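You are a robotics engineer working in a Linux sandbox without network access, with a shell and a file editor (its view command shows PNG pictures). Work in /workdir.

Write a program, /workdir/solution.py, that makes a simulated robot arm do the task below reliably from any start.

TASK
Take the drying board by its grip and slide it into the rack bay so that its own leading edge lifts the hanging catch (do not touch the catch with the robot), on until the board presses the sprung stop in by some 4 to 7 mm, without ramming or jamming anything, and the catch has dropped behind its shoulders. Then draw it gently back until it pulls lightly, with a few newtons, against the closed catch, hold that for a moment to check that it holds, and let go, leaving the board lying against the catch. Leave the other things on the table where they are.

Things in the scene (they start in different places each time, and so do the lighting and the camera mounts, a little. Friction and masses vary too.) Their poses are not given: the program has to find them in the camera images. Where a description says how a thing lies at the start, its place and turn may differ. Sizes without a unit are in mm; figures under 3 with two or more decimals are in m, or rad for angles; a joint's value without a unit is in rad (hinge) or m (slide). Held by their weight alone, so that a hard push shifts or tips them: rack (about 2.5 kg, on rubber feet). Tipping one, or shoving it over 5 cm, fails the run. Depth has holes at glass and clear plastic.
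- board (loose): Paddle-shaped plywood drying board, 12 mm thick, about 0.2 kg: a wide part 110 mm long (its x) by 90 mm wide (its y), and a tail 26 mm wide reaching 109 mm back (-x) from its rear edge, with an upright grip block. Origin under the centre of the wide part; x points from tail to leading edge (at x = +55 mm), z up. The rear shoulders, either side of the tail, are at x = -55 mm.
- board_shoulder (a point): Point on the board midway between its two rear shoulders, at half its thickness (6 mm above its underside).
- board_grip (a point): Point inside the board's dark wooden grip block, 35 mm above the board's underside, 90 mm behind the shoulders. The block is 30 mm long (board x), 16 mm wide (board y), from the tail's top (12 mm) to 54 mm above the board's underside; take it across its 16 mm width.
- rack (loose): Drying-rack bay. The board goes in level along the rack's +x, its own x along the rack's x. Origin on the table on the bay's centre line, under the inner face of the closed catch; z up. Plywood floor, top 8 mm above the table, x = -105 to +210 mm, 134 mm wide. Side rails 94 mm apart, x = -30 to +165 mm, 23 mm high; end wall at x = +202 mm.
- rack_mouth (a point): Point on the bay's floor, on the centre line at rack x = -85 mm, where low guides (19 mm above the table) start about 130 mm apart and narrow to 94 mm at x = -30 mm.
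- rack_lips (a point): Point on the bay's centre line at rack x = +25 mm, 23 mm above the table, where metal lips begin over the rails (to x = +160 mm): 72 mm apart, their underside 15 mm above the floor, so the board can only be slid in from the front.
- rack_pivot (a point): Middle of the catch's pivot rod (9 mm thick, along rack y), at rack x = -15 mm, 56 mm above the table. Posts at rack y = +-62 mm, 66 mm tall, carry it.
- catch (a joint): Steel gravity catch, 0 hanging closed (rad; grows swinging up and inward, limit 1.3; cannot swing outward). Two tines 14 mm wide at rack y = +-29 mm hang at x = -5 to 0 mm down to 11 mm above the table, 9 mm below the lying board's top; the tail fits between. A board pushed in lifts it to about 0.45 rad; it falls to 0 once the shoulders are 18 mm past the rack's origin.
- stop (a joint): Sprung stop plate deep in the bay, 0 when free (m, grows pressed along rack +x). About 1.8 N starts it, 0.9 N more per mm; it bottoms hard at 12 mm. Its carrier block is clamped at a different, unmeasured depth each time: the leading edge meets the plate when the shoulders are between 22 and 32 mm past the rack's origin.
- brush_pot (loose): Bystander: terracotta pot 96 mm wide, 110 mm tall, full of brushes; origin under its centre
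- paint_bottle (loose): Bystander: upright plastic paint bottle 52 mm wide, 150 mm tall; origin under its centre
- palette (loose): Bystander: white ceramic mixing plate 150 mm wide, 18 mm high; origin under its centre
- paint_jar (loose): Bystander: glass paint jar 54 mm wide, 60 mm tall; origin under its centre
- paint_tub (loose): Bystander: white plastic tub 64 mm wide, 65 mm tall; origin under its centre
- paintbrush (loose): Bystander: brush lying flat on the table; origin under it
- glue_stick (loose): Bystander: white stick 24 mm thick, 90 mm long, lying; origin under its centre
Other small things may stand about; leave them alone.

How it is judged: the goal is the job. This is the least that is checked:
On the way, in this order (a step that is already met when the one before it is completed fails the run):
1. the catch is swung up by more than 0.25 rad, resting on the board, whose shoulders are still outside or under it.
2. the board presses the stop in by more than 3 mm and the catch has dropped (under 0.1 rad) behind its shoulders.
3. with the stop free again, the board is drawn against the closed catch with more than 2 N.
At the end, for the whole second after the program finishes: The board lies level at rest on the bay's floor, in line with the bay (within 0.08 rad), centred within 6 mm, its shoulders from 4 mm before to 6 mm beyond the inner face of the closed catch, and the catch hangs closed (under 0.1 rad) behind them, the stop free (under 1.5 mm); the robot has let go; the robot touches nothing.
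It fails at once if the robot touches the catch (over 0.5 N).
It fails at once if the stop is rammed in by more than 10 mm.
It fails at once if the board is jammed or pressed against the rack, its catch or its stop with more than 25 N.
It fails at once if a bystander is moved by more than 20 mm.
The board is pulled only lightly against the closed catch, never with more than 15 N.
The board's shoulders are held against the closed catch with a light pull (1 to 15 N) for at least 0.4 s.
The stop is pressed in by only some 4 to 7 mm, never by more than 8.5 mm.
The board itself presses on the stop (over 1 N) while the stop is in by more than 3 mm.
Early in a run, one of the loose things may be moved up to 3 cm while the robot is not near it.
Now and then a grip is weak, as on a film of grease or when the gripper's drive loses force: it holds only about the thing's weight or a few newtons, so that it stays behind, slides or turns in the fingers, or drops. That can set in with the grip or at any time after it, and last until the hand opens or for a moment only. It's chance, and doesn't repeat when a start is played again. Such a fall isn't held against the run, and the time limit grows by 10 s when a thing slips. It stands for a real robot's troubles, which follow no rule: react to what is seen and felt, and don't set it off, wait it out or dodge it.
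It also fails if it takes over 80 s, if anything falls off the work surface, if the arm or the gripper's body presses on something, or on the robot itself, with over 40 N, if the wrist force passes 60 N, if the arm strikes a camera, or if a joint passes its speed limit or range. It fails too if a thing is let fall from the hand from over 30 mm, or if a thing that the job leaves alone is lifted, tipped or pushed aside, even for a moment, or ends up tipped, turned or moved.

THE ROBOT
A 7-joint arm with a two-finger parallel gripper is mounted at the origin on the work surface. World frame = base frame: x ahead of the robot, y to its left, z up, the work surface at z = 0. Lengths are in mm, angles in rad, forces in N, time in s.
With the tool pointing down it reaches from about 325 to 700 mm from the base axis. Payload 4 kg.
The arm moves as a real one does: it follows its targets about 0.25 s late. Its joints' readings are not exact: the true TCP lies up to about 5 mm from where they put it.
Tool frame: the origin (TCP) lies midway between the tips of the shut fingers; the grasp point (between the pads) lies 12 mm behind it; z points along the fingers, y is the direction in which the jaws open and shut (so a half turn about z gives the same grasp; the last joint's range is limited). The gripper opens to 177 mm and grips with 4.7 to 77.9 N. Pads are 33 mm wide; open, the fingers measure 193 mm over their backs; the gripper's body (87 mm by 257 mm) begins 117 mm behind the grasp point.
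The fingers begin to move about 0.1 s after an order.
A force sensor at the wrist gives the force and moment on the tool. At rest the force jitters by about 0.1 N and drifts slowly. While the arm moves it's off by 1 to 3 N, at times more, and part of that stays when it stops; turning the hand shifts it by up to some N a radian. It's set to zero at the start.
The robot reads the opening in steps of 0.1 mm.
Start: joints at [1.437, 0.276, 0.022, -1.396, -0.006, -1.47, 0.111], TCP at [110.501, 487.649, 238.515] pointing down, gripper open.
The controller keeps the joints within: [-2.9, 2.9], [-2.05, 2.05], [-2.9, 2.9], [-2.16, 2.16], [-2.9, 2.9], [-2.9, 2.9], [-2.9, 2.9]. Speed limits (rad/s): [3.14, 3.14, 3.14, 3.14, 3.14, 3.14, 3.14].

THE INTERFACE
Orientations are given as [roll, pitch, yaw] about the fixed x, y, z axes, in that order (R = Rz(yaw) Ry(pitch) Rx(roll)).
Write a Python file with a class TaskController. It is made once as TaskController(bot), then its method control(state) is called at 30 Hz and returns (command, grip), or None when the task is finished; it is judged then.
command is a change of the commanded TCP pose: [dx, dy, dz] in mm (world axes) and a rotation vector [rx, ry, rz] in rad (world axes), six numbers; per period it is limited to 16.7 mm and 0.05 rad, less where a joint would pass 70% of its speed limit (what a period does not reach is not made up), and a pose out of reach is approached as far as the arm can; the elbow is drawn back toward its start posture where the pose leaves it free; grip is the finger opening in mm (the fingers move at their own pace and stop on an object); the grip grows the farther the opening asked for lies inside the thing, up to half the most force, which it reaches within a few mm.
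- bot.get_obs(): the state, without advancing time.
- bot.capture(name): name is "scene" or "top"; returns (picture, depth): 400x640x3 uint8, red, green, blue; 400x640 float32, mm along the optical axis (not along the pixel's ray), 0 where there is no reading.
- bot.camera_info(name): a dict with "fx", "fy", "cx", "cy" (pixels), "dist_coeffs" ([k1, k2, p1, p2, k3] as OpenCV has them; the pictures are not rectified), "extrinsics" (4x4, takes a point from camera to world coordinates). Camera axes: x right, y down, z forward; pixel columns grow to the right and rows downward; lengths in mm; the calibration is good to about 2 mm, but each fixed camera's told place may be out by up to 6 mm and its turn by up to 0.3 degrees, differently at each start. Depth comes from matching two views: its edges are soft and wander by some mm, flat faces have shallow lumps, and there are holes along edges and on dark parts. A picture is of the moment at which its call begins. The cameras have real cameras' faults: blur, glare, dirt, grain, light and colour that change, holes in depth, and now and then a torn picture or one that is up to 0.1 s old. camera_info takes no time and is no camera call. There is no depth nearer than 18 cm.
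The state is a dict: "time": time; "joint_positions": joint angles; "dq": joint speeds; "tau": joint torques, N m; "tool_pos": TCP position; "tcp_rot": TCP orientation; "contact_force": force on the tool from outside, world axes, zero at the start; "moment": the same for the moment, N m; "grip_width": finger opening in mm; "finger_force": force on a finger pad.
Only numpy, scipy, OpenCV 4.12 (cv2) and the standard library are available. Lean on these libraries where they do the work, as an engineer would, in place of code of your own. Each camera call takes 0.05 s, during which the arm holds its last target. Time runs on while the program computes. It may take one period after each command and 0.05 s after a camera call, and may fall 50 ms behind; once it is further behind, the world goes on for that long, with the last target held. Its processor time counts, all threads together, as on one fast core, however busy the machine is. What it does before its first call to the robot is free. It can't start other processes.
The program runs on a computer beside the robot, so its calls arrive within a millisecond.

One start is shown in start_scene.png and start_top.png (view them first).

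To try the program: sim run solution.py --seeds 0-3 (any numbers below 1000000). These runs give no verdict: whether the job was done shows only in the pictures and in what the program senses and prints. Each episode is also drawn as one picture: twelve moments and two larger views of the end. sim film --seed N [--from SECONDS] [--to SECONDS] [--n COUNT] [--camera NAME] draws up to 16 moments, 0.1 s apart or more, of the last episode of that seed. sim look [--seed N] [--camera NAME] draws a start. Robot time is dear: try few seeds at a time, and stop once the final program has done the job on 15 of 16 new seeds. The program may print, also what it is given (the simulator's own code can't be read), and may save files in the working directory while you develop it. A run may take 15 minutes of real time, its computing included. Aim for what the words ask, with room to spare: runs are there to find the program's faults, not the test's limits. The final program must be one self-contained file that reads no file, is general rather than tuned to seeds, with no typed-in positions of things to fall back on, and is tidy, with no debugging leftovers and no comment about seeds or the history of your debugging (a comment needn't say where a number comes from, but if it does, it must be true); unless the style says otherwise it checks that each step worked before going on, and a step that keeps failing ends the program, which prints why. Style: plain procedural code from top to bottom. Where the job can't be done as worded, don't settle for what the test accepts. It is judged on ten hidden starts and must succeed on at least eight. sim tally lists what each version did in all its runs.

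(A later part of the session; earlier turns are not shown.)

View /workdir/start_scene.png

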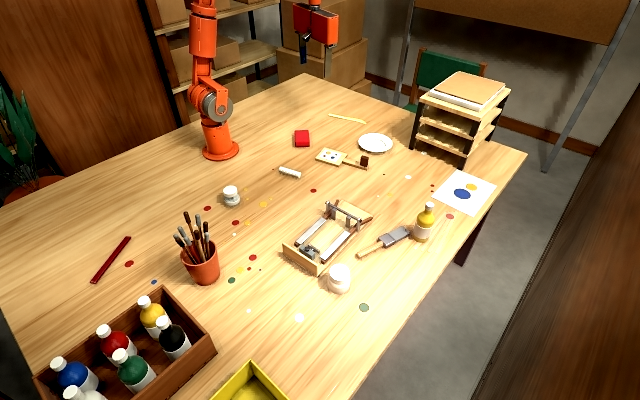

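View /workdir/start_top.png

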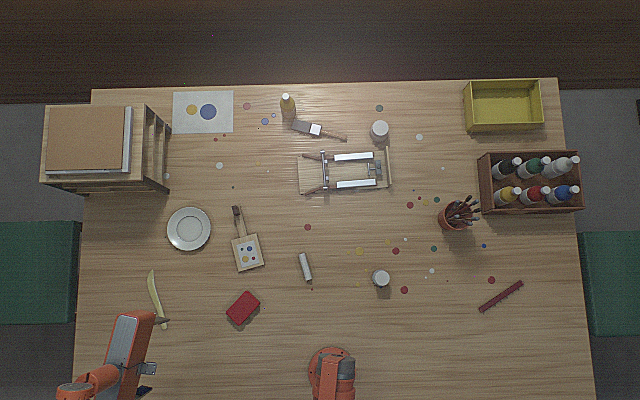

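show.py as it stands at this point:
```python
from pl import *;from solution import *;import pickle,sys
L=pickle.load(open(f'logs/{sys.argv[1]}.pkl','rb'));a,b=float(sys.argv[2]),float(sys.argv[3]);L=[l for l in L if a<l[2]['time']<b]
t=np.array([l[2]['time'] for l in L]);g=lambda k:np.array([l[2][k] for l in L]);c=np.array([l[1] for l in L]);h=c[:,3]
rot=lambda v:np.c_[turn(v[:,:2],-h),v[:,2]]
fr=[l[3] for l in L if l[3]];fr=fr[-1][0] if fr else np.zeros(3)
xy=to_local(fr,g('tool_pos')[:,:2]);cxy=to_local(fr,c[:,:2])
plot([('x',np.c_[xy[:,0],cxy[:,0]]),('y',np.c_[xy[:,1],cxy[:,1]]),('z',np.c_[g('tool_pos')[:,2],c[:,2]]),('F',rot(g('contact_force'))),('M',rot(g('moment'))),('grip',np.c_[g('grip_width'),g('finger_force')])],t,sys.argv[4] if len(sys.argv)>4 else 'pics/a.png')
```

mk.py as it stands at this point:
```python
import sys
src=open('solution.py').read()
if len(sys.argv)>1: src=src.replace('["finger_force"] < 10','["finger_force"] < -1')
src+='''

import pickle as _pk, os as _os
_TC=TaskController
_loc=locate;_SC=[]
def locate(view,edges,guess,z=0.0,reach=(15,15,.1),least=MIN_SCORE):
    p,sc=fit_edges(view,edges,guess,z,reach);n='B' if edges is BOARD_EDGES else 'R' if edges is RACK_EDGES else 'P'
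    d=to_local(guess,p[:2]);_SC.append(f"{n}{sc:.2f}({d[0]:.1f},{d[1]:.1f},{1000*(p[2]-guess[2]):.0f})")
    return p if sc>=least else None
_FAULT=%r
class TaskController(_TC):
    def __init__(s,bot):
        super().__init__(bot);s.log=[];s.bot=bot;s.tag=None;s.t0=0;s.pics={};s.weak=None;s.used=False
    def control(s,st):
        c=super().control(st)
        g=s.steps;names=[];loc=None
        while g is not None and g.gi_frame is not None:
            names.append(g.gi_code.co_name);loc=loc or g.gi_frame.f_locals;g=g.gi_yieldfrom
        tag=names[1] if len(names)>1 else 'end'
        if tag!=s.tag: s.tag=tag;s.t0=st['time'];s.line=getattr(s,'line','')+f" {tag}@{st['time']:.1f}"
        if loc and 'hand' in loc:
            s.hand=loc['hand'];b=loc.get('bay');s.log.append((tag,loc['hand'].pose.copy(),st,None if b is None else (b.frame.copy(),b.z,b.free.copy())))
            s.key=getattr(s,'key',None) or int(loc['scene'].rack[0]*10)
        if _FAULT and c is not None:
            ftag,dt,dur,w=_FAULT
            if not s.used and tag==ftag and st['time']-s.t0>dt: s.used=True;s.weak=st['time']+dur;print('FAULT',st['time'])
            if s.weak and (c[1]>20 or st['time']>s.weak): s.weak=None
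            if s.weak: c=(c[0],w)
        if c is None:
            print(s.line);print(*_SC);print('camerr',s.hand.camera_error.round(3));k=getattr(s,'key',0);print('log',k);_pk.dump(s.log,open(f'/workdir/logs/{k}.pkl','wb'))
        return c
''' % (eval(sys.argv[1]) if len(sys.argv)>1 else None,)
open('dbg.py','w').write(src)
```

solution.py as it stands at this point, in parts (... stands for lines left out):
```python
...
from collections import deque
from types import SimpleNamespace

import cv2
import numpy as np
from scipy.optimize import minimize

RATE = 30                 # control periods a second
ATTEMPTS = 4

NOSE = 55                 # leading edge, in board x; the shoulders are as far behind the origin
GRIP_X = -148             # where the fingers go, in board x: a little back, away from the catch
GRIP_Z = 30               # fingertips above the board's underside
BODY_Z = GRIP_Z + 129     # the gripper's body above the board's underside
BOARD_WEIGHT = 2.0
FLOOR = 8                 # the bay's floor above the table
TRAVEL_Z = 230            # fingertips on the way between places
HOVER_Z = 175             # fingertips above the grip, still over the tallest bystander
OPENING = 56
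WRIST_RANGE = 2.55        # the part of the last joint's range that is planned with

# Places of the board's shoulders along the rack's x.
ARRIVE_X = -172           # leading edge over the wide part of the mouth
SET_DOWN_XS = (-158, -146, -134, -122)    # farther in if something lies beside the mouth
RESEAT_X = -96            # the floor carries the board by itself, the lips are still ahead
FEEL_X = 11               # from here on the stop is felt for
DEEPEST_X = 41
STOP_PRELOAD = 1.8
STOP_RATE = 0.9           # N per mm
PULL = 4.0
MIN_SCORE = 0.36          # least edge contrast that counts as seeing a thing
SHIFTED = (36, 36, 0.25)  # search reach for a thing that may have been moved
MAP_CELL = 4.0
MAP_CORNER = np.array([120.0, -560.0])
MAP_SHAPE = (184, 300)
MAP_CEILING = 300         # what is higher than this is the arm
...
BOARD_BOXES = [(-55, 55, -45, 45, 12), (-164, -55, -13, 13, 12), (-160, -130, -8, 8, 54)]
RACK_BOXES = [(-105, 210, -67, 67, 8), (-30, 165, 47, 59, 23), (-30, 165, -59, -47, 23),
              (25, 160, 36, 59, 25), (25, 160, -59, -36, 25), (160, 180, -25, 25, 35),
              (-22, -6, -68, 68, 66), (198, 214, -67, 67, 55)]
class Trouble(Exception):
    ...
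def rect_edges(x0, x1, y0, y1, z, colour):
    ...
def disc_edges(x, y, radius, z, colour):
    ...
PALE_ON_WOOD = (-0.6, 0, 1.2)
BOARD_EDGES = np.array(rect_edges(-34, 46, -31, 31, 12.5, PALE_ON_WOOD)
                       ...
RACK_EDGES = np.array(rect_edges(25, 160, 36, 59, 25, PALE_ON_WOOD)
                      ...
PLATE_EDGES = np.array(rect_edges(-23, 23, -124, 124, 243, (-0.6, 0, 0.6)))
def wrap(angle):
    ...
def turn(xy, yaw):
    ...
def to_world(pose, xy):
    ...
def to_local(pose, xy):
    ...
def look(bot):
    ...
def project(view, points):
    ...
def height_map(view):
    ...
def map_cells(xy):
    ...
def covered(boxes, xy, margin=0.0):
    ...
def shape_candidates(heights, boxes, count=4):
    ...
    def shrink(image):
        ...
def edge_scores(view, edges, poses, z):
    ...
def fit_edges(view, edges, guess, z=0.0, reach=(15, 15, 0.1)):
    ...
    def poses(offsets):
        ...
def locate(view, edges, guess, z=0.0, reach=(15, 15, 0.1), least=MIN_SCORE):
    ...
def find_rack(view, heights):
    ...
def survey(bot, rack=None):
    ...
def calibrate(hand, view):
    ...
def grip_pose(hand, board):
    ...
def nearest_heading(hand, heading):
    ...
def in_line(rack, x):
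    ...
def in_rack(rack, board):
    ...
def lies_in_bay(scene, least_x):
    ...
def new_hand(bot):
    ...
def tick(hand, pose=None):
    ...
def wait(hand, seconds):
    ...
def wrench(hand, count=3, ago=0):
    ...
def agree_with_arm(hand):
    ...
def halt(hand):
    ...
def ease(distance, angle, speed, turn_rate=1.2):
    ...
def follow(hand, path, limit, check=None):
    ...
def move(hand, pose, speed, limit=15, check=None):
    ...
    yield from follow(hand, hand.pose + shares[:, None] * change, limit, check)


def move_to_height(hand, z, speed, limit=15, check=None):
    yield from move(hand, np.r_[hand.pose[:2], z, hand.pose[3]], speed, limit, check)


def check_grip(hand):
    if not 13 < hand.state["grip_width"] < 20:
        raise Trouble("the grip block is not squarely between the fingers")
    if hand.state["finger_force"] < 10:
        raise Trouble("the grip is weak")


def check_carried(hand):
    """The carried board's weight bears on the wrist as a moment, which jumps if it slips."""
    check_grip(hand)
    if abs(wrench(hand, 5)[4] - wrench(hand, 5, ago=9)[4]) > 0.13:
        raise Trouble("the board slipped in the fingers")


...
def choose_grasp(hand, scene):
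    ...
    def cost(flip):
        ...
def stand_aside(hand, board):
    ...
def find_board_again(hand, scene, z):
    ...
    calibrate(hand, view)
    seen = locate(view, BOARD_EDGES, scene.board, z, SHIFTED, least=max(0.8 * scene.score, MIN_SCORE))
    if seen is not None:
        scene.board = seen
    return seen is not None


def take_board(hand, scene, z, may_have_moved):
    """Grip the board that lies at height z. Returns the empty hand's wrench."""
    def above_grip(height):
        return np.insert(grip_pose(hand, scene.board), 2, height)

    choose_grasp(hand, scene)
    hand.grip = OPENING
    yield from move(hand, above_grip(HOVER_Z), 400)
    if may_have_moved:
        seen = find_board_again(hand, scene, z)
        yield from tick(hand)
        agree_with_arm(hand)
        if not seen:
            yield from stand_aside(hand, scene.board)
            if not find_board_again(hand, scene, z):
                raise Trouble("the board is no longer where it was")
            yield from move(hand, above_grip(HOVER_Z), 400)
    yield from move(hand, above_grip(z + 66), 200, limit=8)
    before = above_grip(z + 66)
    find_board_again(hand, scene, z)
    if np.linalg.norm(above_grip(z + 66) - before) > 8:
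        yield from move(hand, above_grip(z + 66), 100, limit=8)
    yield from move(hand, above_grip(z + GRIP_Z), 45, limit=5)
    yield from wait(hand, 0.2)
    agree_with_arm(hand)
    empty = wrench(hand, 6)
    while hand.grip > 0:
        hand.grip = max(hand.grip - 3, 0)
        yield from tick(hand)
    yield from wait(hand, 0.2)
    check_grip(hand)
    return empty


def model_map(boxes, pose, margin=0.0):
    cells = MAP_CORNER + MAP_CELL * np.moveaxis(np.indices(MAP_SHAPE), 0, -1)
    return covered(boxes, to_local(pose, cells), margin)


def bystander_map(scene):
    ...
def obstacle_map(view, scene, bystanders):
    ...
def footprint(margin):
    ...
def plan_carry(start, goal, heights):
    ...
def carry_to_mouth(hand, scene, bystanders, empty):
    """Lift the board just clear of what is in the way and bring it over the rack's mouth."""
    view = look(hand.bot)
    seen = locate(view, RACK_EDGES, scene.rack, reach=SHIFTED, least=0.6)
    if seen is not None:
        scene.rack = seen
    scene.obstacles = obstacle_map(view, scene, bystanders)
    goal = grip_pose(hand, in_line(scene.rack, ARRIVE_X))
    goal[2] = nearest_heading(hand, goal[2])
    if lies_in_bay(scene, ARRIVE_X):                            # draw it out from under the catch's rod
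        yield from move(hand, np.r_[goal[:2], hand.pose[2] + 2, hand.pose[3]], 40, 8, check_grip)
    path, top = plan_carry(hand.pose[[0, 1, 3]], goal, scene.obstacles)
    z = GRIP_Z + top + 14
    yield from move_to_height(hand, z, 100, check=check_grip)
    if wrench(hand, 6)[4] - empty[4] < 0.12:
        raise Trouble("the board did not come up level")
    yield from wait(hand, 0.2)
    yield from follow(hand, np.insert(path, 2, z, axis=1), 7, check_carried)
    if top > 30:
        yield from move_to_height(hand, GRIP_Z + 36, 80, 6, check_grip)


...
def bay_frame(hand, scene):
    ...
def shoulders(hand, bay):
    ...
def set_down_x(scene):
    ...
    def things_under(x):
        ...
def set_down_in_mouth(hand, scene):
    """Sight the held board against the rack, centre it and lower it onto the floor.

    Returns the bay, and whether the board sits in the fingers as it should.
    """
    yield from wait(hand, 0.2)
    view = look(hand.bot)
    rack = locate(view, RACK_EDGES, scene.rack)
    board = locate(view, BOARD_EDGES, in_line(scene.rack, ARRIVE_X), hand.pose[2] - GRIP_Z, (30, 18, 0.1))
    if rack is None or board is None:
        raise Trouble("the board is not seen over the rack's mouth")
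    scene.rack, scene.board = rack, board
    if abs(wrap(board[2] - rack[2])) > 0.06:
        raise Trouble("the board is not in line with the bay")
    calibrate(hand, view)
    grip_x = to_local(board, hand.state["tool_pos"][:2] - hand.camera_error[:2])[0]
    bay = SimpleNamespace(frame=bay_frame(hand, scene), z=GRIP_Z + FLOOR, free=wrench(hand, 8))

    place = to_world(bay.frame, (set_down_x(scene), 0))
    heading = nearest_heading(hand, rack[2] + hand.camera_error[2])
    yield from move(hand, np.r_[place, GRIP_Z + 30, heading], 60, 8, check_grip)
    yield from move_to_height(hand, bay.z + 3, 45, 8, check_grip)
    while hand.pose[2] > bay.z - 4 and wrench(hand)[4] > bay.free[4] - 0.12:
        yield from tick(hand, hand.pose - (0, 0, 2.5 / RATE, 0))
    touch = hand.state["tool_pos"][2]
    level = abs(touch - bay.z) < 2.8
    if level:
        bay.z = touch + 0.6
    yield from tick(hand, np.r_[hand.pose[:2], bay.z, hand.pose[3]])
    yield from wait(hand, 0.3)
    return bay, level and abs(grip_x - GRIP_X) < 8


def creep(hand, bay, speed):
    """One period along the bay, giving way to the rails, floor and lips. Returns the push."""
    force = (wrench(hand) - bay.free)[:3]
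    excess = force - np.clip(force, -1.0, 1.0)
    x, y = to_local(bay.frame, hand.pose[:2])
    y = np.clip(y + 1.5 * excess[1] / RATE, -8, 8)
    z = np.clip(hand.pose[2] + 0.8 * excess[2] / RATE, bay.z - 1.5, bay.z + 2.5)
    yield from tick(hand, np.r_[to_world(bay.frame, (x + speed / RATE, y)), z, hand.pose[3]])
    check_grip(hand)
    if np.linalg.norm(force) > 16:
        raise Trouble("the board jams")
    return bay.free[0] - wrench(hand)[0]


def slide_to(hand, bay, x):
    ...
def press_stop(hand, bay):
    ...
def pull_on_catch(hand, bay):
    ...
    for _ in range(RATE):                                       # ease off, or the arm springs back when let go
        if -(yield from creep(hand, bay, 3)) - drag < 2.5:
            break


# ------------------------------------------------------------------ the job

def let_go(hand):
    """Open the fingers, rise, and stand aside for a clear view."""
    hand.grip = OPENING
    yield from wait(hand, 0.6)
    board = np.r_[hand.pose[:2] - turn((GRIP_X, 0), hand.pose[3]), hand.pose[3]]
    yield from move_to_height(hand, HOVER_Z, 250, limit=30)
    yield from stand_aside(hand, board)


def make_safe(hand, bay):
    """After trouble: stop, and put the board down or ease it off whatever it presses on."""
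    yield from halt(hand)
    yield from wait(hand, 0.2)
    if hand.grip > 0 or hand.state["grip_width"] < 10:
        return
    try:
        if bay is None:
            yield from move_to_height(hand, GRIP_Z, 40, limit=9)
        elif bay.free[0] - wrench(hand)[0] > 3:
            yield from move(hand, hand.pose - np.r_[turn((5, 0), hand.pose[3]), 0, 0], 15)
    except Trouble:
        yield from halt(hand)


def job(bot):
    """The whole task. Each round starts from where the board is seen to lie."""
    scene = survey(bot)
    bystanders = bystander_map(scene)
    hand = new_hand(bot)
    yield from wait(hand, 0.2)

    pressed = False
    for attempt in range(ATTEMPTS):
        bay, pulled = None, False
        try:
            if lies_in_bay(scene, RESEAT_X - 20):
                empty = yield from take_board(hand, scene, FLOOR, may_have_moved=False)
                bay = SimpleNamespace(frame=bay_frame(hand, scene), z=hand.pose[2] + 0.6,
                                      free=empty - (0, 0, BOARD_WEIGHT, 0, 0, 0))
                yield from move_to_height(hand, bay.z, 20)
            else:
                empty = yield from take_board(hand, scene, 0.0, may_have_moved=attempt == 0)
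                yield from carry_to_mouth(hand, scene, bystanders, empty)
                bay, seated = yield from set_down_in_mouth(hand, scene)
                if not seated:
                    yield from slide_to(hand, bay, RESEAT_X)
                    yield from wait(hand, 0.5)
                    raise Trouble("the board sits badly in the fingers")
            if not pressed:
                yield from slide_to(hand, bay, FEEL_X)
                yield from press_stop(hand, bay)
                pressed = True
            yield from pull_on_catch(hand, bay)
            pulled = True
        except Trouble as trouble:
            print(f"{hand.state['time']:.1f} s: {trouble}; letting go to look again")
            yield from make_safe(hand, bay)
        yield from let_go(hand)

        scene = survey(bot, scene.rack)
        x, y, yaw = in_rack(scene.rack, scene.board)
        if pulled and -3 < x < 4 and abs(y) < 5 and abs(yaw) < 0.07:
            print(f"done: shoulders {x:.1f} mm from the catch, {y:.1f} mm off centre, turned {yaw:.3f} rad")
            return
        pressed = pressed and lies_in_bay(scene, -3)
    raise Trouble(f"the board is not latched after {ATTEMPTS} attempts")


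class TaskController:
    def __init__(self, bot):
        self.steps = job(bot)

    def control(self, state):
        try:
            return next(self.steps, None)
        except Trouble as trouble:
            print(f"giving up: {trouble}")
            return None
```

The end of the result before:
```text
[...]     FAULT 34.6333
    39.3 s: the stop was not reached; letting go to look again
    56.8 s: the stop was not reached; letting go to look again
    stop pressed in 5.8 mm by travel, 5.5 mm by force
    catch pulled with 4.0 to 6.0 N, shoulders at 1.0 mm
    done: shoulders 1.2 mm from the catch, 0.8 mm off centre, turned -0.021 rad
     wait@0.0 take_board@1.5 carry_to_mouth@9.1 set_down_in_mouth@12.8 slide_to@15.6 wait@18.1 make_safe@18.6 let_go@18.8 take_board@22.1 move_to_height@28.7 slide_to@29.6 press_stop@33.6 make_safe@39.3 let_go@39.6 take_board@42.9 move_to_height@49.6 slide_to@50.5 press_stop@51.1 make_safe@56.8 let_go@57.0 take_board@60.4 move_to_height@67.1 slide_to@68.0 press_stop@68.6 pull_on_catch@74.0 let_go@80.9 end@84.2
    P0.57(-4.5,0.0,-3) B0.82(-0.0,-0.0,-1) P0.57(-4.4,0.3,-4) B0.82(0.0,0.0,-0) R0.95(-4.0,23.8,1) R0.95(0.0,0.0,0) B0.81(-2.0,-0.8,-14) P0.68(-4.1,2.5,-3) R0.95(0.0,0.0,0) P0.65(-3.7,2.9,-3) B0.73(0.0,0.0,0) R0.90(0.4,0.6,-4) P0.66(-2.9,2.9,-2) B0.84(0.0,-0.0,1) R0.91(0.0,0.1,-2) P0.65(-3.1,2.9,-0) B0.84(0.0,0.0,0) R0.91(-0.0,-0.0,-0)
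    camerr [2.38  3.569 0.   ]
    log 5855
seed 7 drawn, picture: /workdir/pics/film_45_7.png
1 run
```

```bash
cd /workdir; python3 show.py 6015 47 58; python3 show.py 5855 8 19 pics/b.png;  python3 show.py 5855 48.5 57.5 pics/c.png; python3 show.py 6015 11 38 pics/d.png
```

View /workdir/pics/a.png

View /workdir/pics/b.png

View /workdir/pics/c.png

View /workdir/pics/d.png

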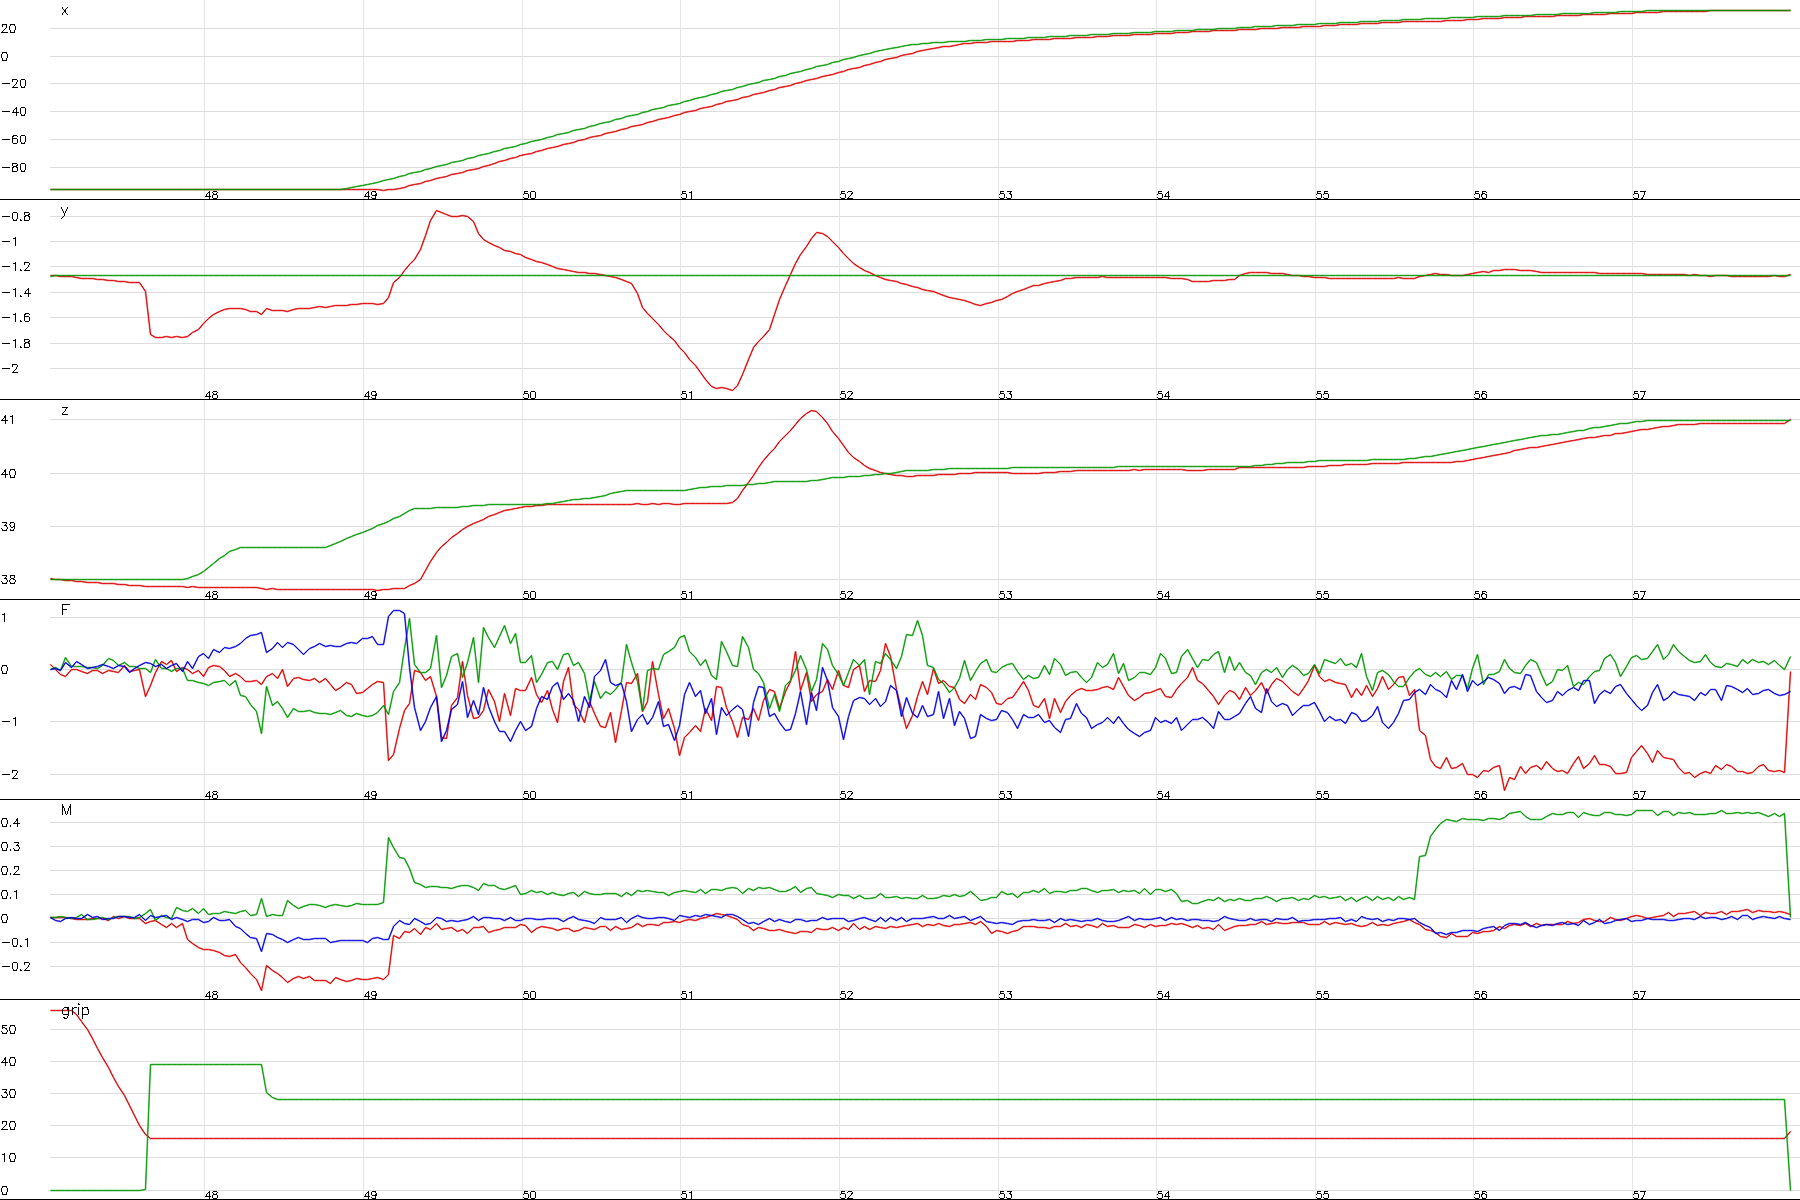

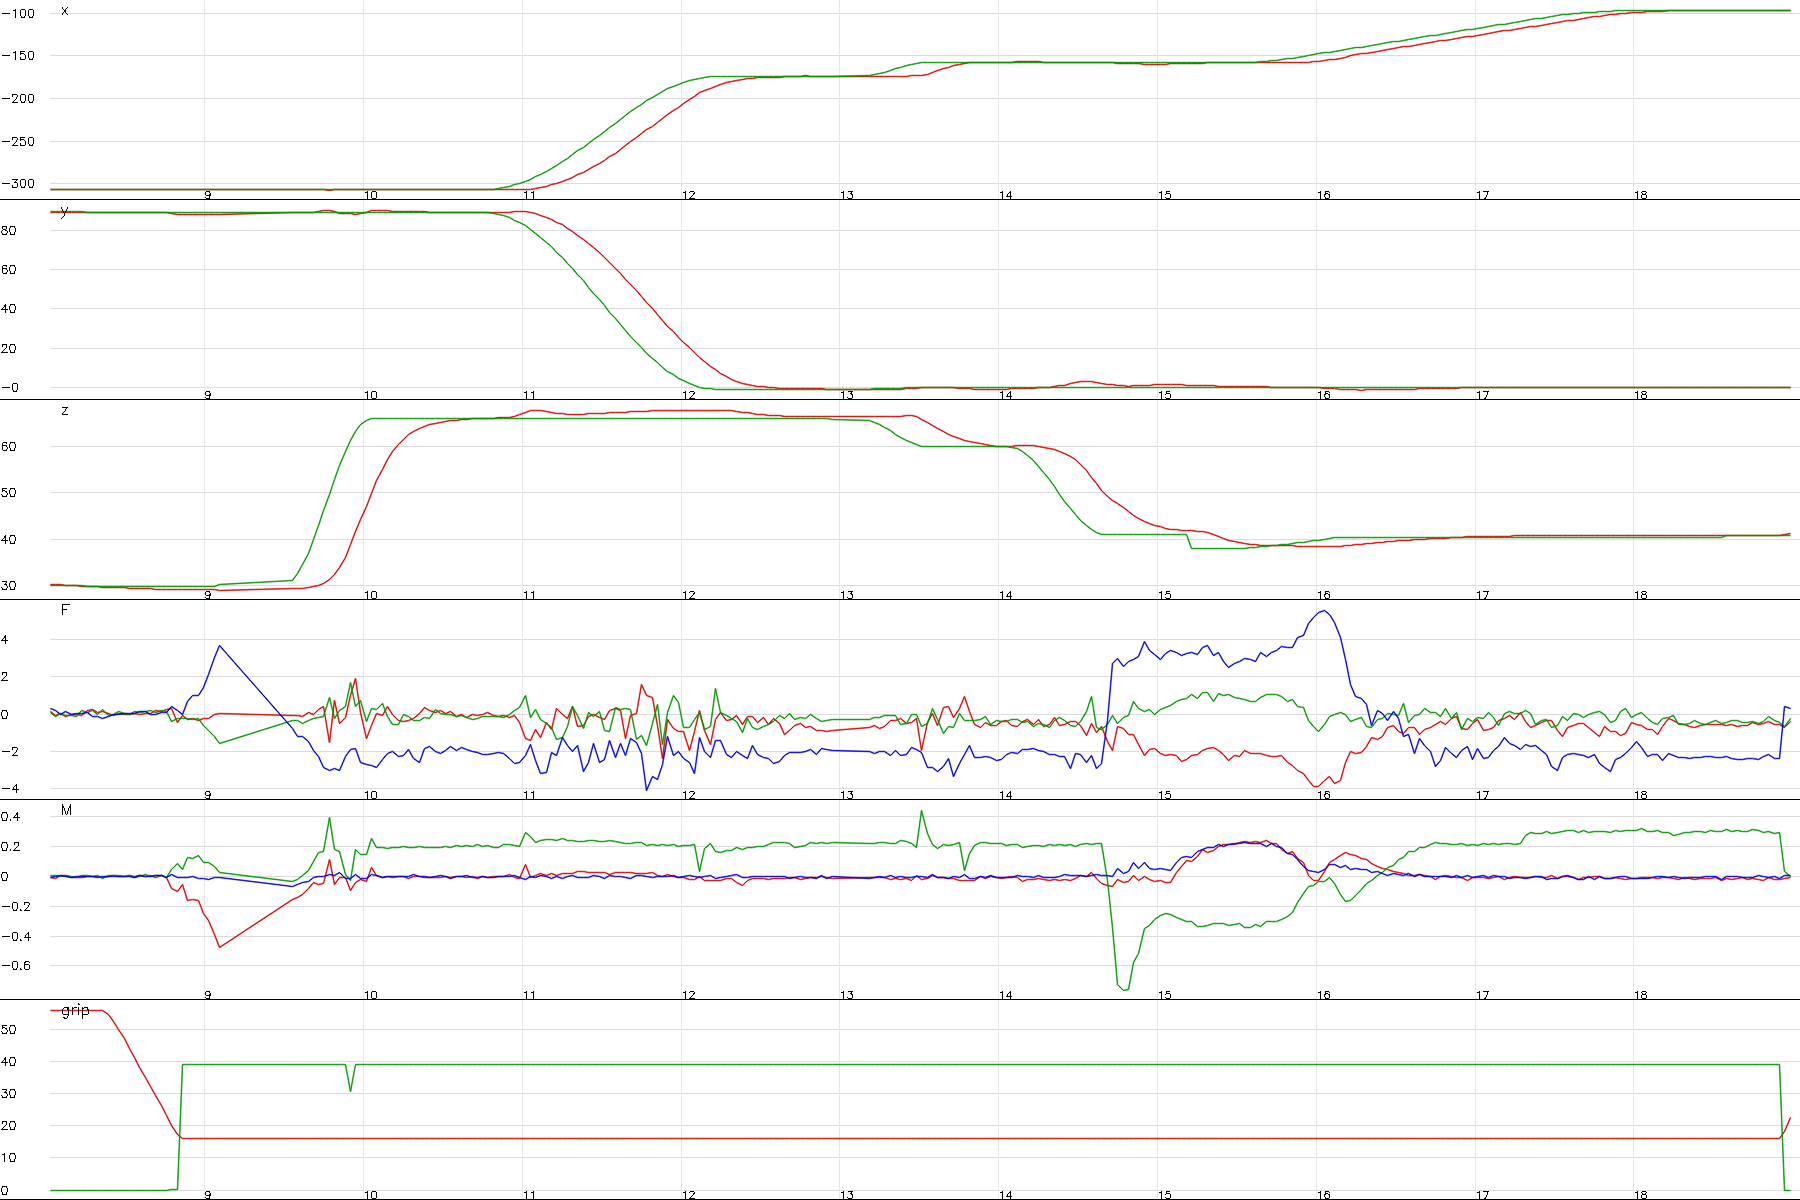

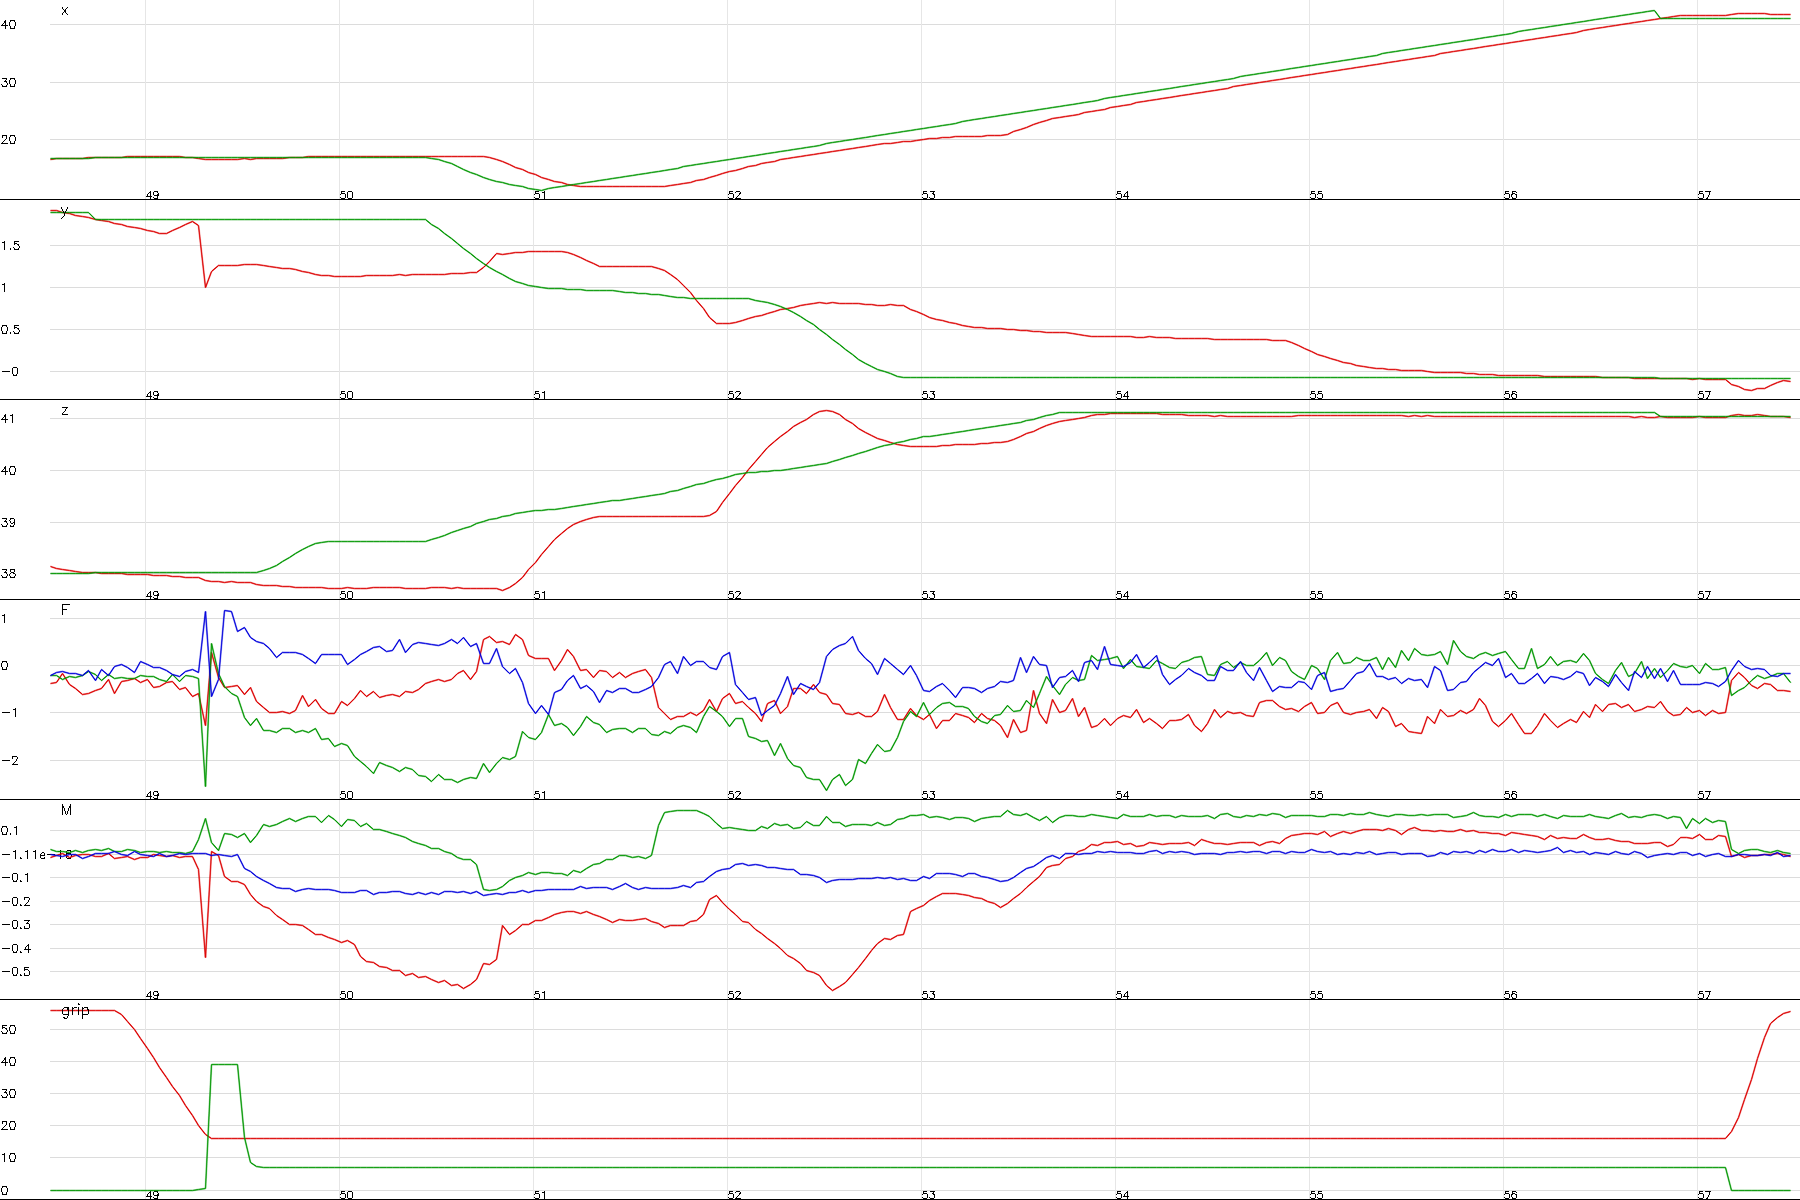

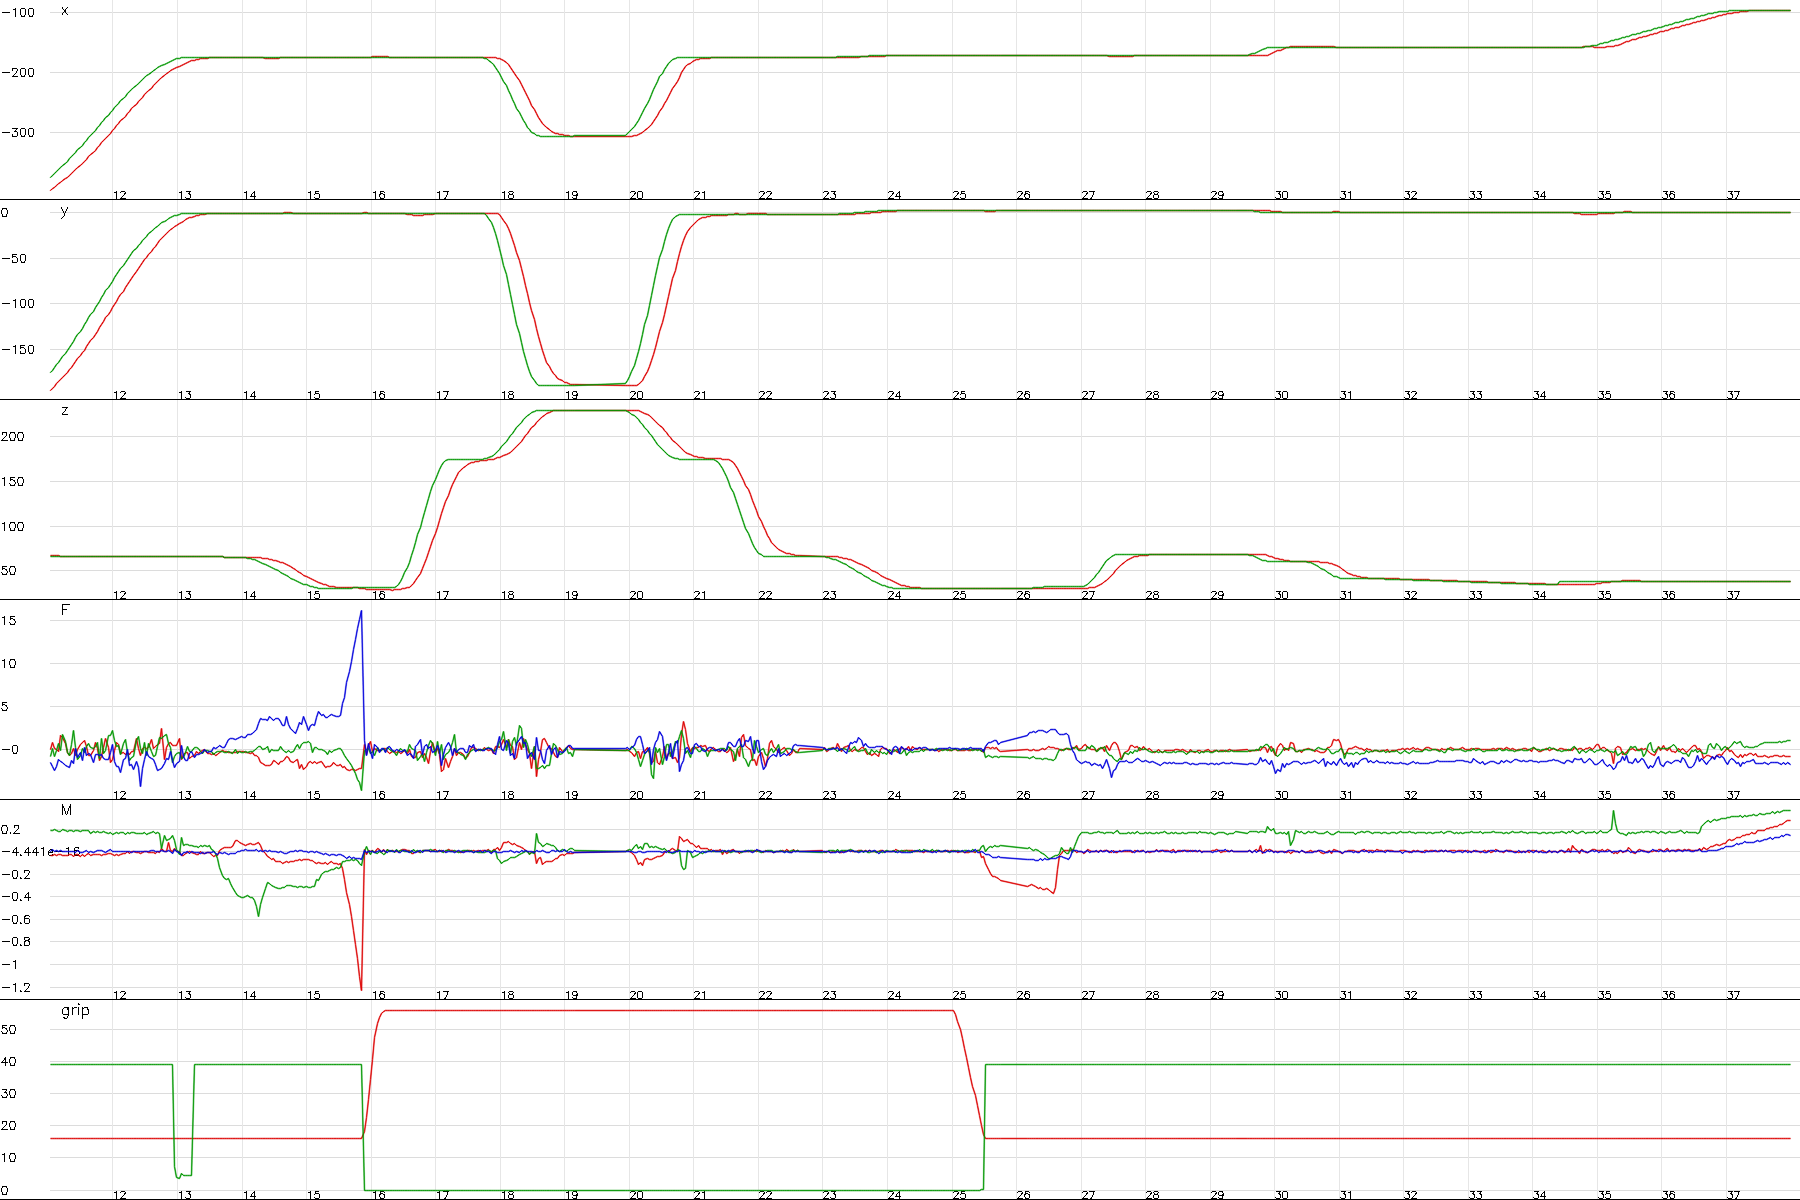

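```bash
cd /workdir; python3 - <<'E'
s=open('solution.py').read()
def rep(a,b,n=1):
    global s
    assert s.count(a)==n,(s.count(a),a)
    s=s.replace(a,b)
def cut(a,b,new):
    global s
    i=s.index(a);j=s.index(b,i);s=s[:i]+new+s[j:]
rep("ATTEMPTS = 4","ATTEMPTS = 6")
rep("OPENING = 56\n","OPENING = 56\nFIRM = 33                 # least finger force of a sound grip; a full one reads about 39\n")
cut("def check_grip","def check_carried",'''def check_held(hand):
    if not 13 < hand.state["grip_width"] < 20:
        raise Trouble("the grip block is not squarely between the fingers")


def check_firm(hand):
    check_held(hand)
    if hand.state["finger_force"] < FIRM:
        raise Trouble("the grip is weak")


''')
rep('''jumps if it slips."""
    check_grip(hand)''','''jumps if it slips."""
    check_firm(hand)''')
cut("def take_board","def model_map",'''def approach_board(hand, scene, z, may_have_moved):
    """Bring the open fingers to just over the grip block, keeping an eye on the board."""
    def above_grip(height):
        return np.insert(grip_pose(hand, scene.board), 2, height)

    choose_grasp(hand, scene)
    hand.grip = OPENING
    yield from move(hand, above_grip(HOVER_Z), 400)
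    if may_have_moved:
        seen = find_board_again(hand, scene, z)
        yield from tick(hand)
        agree_with_arm(hand)
        if not seen:
            yield from stand_aside(hand, scene.board)
            if not find_board_again(hand, scene, z):
                raise Trouble("the board is no longer where it was")
            yield from move(hand, above_grip(HOVER_Z), 400)
    yield from move(hand, above_grip(z + 66), 200, limit=8)
    find_board_again(hand, scene, z)
    if np.linalg.norm(above_grip(z + 66) - hand.pose) > 8:
        yield from move(hand, above_grip(z + 66), 100, limit=8)


def take_board(hand, scene, z, may_have_moved=False):
    """Grip the board that lies at height z. Returns the empty hand's wrench."""
    if hand.pose[2] > z + 66:
        yield from approach_board(hand, scene, z, may_have_moved)
    x, y, heading = grip_pose(hand, scene.board)
    yield from move(hand, (x, y, z + GRIP_Z, nearest_heading(hand, heading)), 45, limit=5)
    yield from wait(hand, 0.2)
    agree_with_arm(hand)
    empty = wrench(hand, 6)
    while hand.grip > 0:
        hand.grip = max(hand.grip - 3, 0)
        yield from tick(hand)
    yield from wait(hand, 0.2)
    check_firm(hand)
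    return empty


''')
rep("40, 8, check_grip)","40, 8, check_held)")
rep("check=check_grip)\n    if wrench","check=check_firm)\n    if wrench")
rep("80, 6, check_grip)","80, 6, check_firm)")
rep("60, 8, check_grip)","60, 8, check_held)")
rep("45, 8, check_grip)","45, 8, check_held)")
rep('''hand.pose[3]])
    check_grip(hand)
''','''hand.pose[3]])
    check_held(hand)
    if shoulders(hand, bay) > RESEAT_X:                         # any earlier, the board would tip if let go
        check_firm(hand)
''')
cut("def let_go","class TaskController",'''def make_safe(hand, bay):
    """After trouble: stop, and put the board down or ease it away from the stop."""
    yield from halt(hand)
    yield from wait(hand, 0.2)
    if hand.grip > 0 or hand.state["grip_width"] < 10:
        return
    try:
        if bay is None and hand.pose[2] > GRIP_Z + FLOOR + 1:
            yield from move_to_height(hand, GRIP_Z + 1.5, 40, limit=9)
        elif bay is not None and (shoulders(hand, bay) > 28 or bay.free[0] - wrench(hand)[0] > 3):
            yield from move(hand, hand.pose - np.r_[turn((7, 0), hand.pose[3]), 0, 0], 20)
    except Trouble:
        yield from halt(hand)


def let_go_and_look(hand, scene, regrip):
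    """Open the fingers and find the board. For a regrip they stay astride it, if it is seen there."""
    hand.grip = OPENING
    yield from wait(hand, 0.6)
    x, y, heading = hand.pose[[0, 1, 3]] - hand.camera_error
    held = np.r_[np.array([x, y]) - turn((GRIP_X, 0), heading), heading]
    z = hand.pose[2] - GRIP_Z
    if regrip and z < FLOOR + 6:
        seen = locate(look(hand.bot), BOARD_EDGES, held, z, (42, 9, 0.1), max(0.7 * scene.score, MIN_SCORE))
        if seen is not None and abs(to_local(seen, (x, y))[1]) < 10:
            scene.board = np.r_[seen[:2], wrap(seen[2])]
            return scene
    yield from move_to_height(hand, max(HOVER_Z, hand.pose[2]), 250, limit=30)
    yield from stand_aside(hand, held)
    return survey(hand.bot, scene.rack)


def job(bot):
    """The whole task. Each attempt goes on from where the board is seen to lie."""
    scene = survey(bot)
    bystanders = bystander_map(scene)
    hand = new_hand(bot)
    yield from wait(hand, 0.2)

    pressed = False
    for attempt in range(ATTEMPTS):
        bay, pulled = None, False
        try:
            if lies_in_bay(scene, RESEAT_X - 20):
                empty = yield from take_board(hand, scene, FLOOR)
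                bay = SimpleNamespace(frame=bay_frame(hand, scene), z=hand.pose[2] + 0.6,
                                      free=empty - (0, 0, BOARD_WEIGHT, 0, 0, 0))
                yield from tick(hand, np.r_[hand.pose[:2], bay.z, hand.pose[3]])
            else:
                empty = yield from take_board(hand, scene, 0.0, may_have_moved=attempt == 0)
                yield from carry_to_mouth(hand, scene, bystanders, empty)
                bay, seated = yield from set_down_in_mouth(hand, scene)
                if not seated:
                    yield from slide_to(hand, bay, RESEAT_X)
                    yield from wait(hand, 0.3)
                    raise Trouble("the board sits badly in the fingers")
            if not pressed:
                yield from slide_to(hand, bay, FEEL_X)
                yield from press_stop(hand, bay)
                pressed = True
            yield from pull_on_catch(hand, bay)
            pulled = True
        except Trouble as trouble:
            print(f"{hand.state['time']:.1f} s: {trouble}; letting go to grip afresh")
            yield from make_safe(hand, bay)

        scene = yield from let_go_and_look(hand, scene, regrip=not pulled and attempt < ATTEMPTS - 1)
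        x, y, yaw = in_rack(scene.rack, scene.board)
        if pulled and -3 < x < 4 and abs(y) < 5 and abs(yaw) < 0.07:
            print(f"done: shoulders {x:.1f} mm from the catch, {y:.1f} mm off centre, turned {yaw:.3f} rad")
            return
        pressed = pressed and lies_in_bay(scene, -3)
    raise Trouble(f"the board is not latched after {ATTEMPTS} attempts")


''')
assert 'check_grip' not in s
open('solution.py','w').write(s)
m=open('mk.py').read()
m=m.replace("""src=src.replace('["finger_force"] < 10','["finger_force"] < -1')""","""src=src.replace('["finger_force"] < FIRM','["finger_force"] < -1')""")
open('mk.py','w').write(m)
E
python3 mk.py "('carry_to_mouth',4.2,0.35,15.9)"; sim run dbg.py --seeds 25
python3 mk.py "('press_stop',3.6,99,15.93)"; sim run dbg.py --seeds 4
python3 mk.py "('pull_on_catch',2.5,99,16.0)"; sim run dbg.py --seeds 5
python3 mk.py "('set_down_in_mouth',0.6,99,15.93)"; sim run dbg.py --seeds 6
```

```text
seed 25: ran (54.02 s, 2.93 s of it while the program computed)
  peaks (forces smoothed over 0.04 s; joint_speed as a share of its limit): {'wrist_N': 6.77, 'joint_speed': 0.59}
  printed:
    FAULT 12.5417
    13.5 s: the board slipped in the fingers; letting go to grip afresh
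    30.2 s: the board sits badly in the fingers; letting go to grip afresh
    stop pressed in 5.5 mm by travel, 5.5 mm by force
    catch pulled with 3.5 to 6.1 N, shoulders at 0.7 mm
    done: shoulders 0.4 mm from the catch, -0.4 mm off centre, turned -0.015 rad
     wait@0.0 take_board@1.6 carry_to_mouth@8.3 make_safe@13.5 let_go_and_look@15.6 take_board@16.2 carry_to_mouth@18.3 set_down_in_mouth@21.9 slide_to@27.4 wait@29.9 make_safe@30.2 let_go_and_look@30.4 take_board@31.0 tick@33.1 slide_to@33.1 press_stop@37.2 pull_on_catch@41.9 let_go_and_look@48.4 end@51.8
    P0.72(-0.3,6.6,-3) B0.74(0.0,0.0,0) P0.71(0.2,7.3,-2) B0.74(-0.1,0.1,-0) R0.92(-18.3,-15.7,5) B0.71(1.1,-0.8,-1) R0.91(-0.0,0.0,0) R0.91(-0.0,0.0,0) B0.72(-0.2,0.4,4) P0.56(-3.5,6.6,-6) B0.60(1.9,1.2,-7) R0.90(0.2,-0.0,-1)
    camerr [6.818e+00 3.110e+00 6.000e-03]
    log 6015
seed 25 drawn, picture: /workdir/pics/film_46_25.png
1 run
seed 4: ran (59.89 s, 2.76 s of it while the program computed)
  peaks (forces smoothed over 0.04 s; joint_speed as a share of its limit): {'wrist_N': 7.0, 'joint_speed': 0.31}
  printed:
    FAULT 33.6667
    stop pressed in 6.6 mm by travel, 3.7 mm by force
    36.0 s: the stop was not pressed in far enough; letting go to grip afresh
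    stop pressed in 5.7 mm by travel, 5.5 mm by force
    catch pulled with 3.7 to 6.1 N, shoulders at 0.3 mm
    done: shoulders 0.2 mm from the catch, 0.6 mm off centre, turned -0.018 rad
     wait@0.0 take_board@1.4 carry_to_mouth@13.5 set_down_in_mouth@18.8 slide_to@23.9 press_stop@30.0 make_safe@36.0 let_go_and_look@37.3 take_board@37.9 tick@40.0 slide_to@40.0 press_stop@41.1 pull_on_catch@47.0 let_go_and_look@54.3 end@57.7
    P0.56(-1.2,-5.0,-9) B0.07(11.0,-12.0,-66) P0.82(1.4,-3.5,-11) B0.79(16.6,-7.8,-1) P0.63(-1.5,-6.3,-16) B0.14(36.3,-12.7,72) R0.97(-0.0,0.0,0) R0.97(-0.0,0.0,0) B0.78(-1.5,-0.1,4) P0.44(-5.1,5.1,-13) B0.80(0.6,-1.0,-1) R0.94(0.4,-1.5,9)
    camerr [5.889 4.189 0.013]
    log 6173
seed 4 drawn, picture: /workdir/pics/film_47_4.png
1 run
seed 5: ran (51.73 s, 2.73 s of it while the program computed)
  peaks (forces smoothed over 0.04 s; joint_speed as a share of its limit): {'wrist_N': 7.17, 'joint_speed': 0.41}
  printed:
    stop pressed in 6.1 mm by travel, 5.6 mm by force
    FAULT 35.2083
    catch pulled with 2.5 to 3.1 N, shoulders at -7.6 mm
    39.4 s: the pull on the catch did not hold; letting go to grip afresh
    catch pulled with 3.3 to 6.1 N, shoulders at 0.2 mm
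    done: shoulders 0.1 mm from the catch, -0.7 mm off centre, turned -0.005 rad
     wait@0.0 take_board@1.1 carry_to_mouth@12.9 set_down_in_mouth@17.6 slide_to@21.9 press_stop@28.0 pull_on_catch@32.7 make_safe@39.4 let_go_and_look@39.6 take_board@40.2 tick@42.3 pull_on_catch@42.3 let_go_and_look@45.6 end@49.0
    P0.49(0.6,-3.0,-21) B0.21(-20.9,10.5,51) P0.53(2.0,-2.2,-13) B0.74(-20.7,10.1,1) P0.48(-0.6,-3.1,-14) B0.11(3.0,33.3,200) R0.91(0.1,0.0,1) R0.91(-0.0,0.0,0) B0.74(0.8,0.7,-9) P0.49(-3.2,0.3,-12) B0.75(9.5,-1.1,1) R0.84(0.6,-1.2,8)
    camerr [0.547 3.123 0.012]
    log 6270
seed 5 drawn, picture: /workdir/pics/film_48_5.png
1 run
seed 6: ran (41.68 s, 2.31 s of it while the program computed)
  peaks (forces smoothed over 0.04 s; joint_speed as a share of its limit): {'wrist_N': 7.27, 'joint_speed': 0.33}
  printed:
    FAULT 14.2667
    stop pressed in 6.0 mm by travel, 5.8 mm by force
    catch pulled with 4.2 to 4.5 N, shoulders at -3.0 mm
    done: shoulders -0.1 mm from the catch, -0.2 mm off centre, turned -0.001 rad
     wait@0.0 take_board@1.1 carry_to_mouth@9.1 set_down_in_mouth@13.7 slide_to@16.7 press_stop@22.8 pull_on_catch@28.5 let_go_and_look@36.0 end@39.1
    P0.58(-1.0,-4.9,-6) B0.76(0.0,0.1,-3) P0.57(-1.9,-5.4,-1) B0.75(-17.0,-10.4,7) R0.96(0.0,0.1,-0) R0.96(0.0,-0.0,-0) B0.77(1.8,2.4,2) P0.69(5.3,-1.5,-2) R0.94(0.2,-0.6,4)
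    camerr [1.782e+00 5.269e+00 2.000e-03]
    log 4765
seed 6 drawn, picture: /workdir/pics/film_49_6.png
1 run
```

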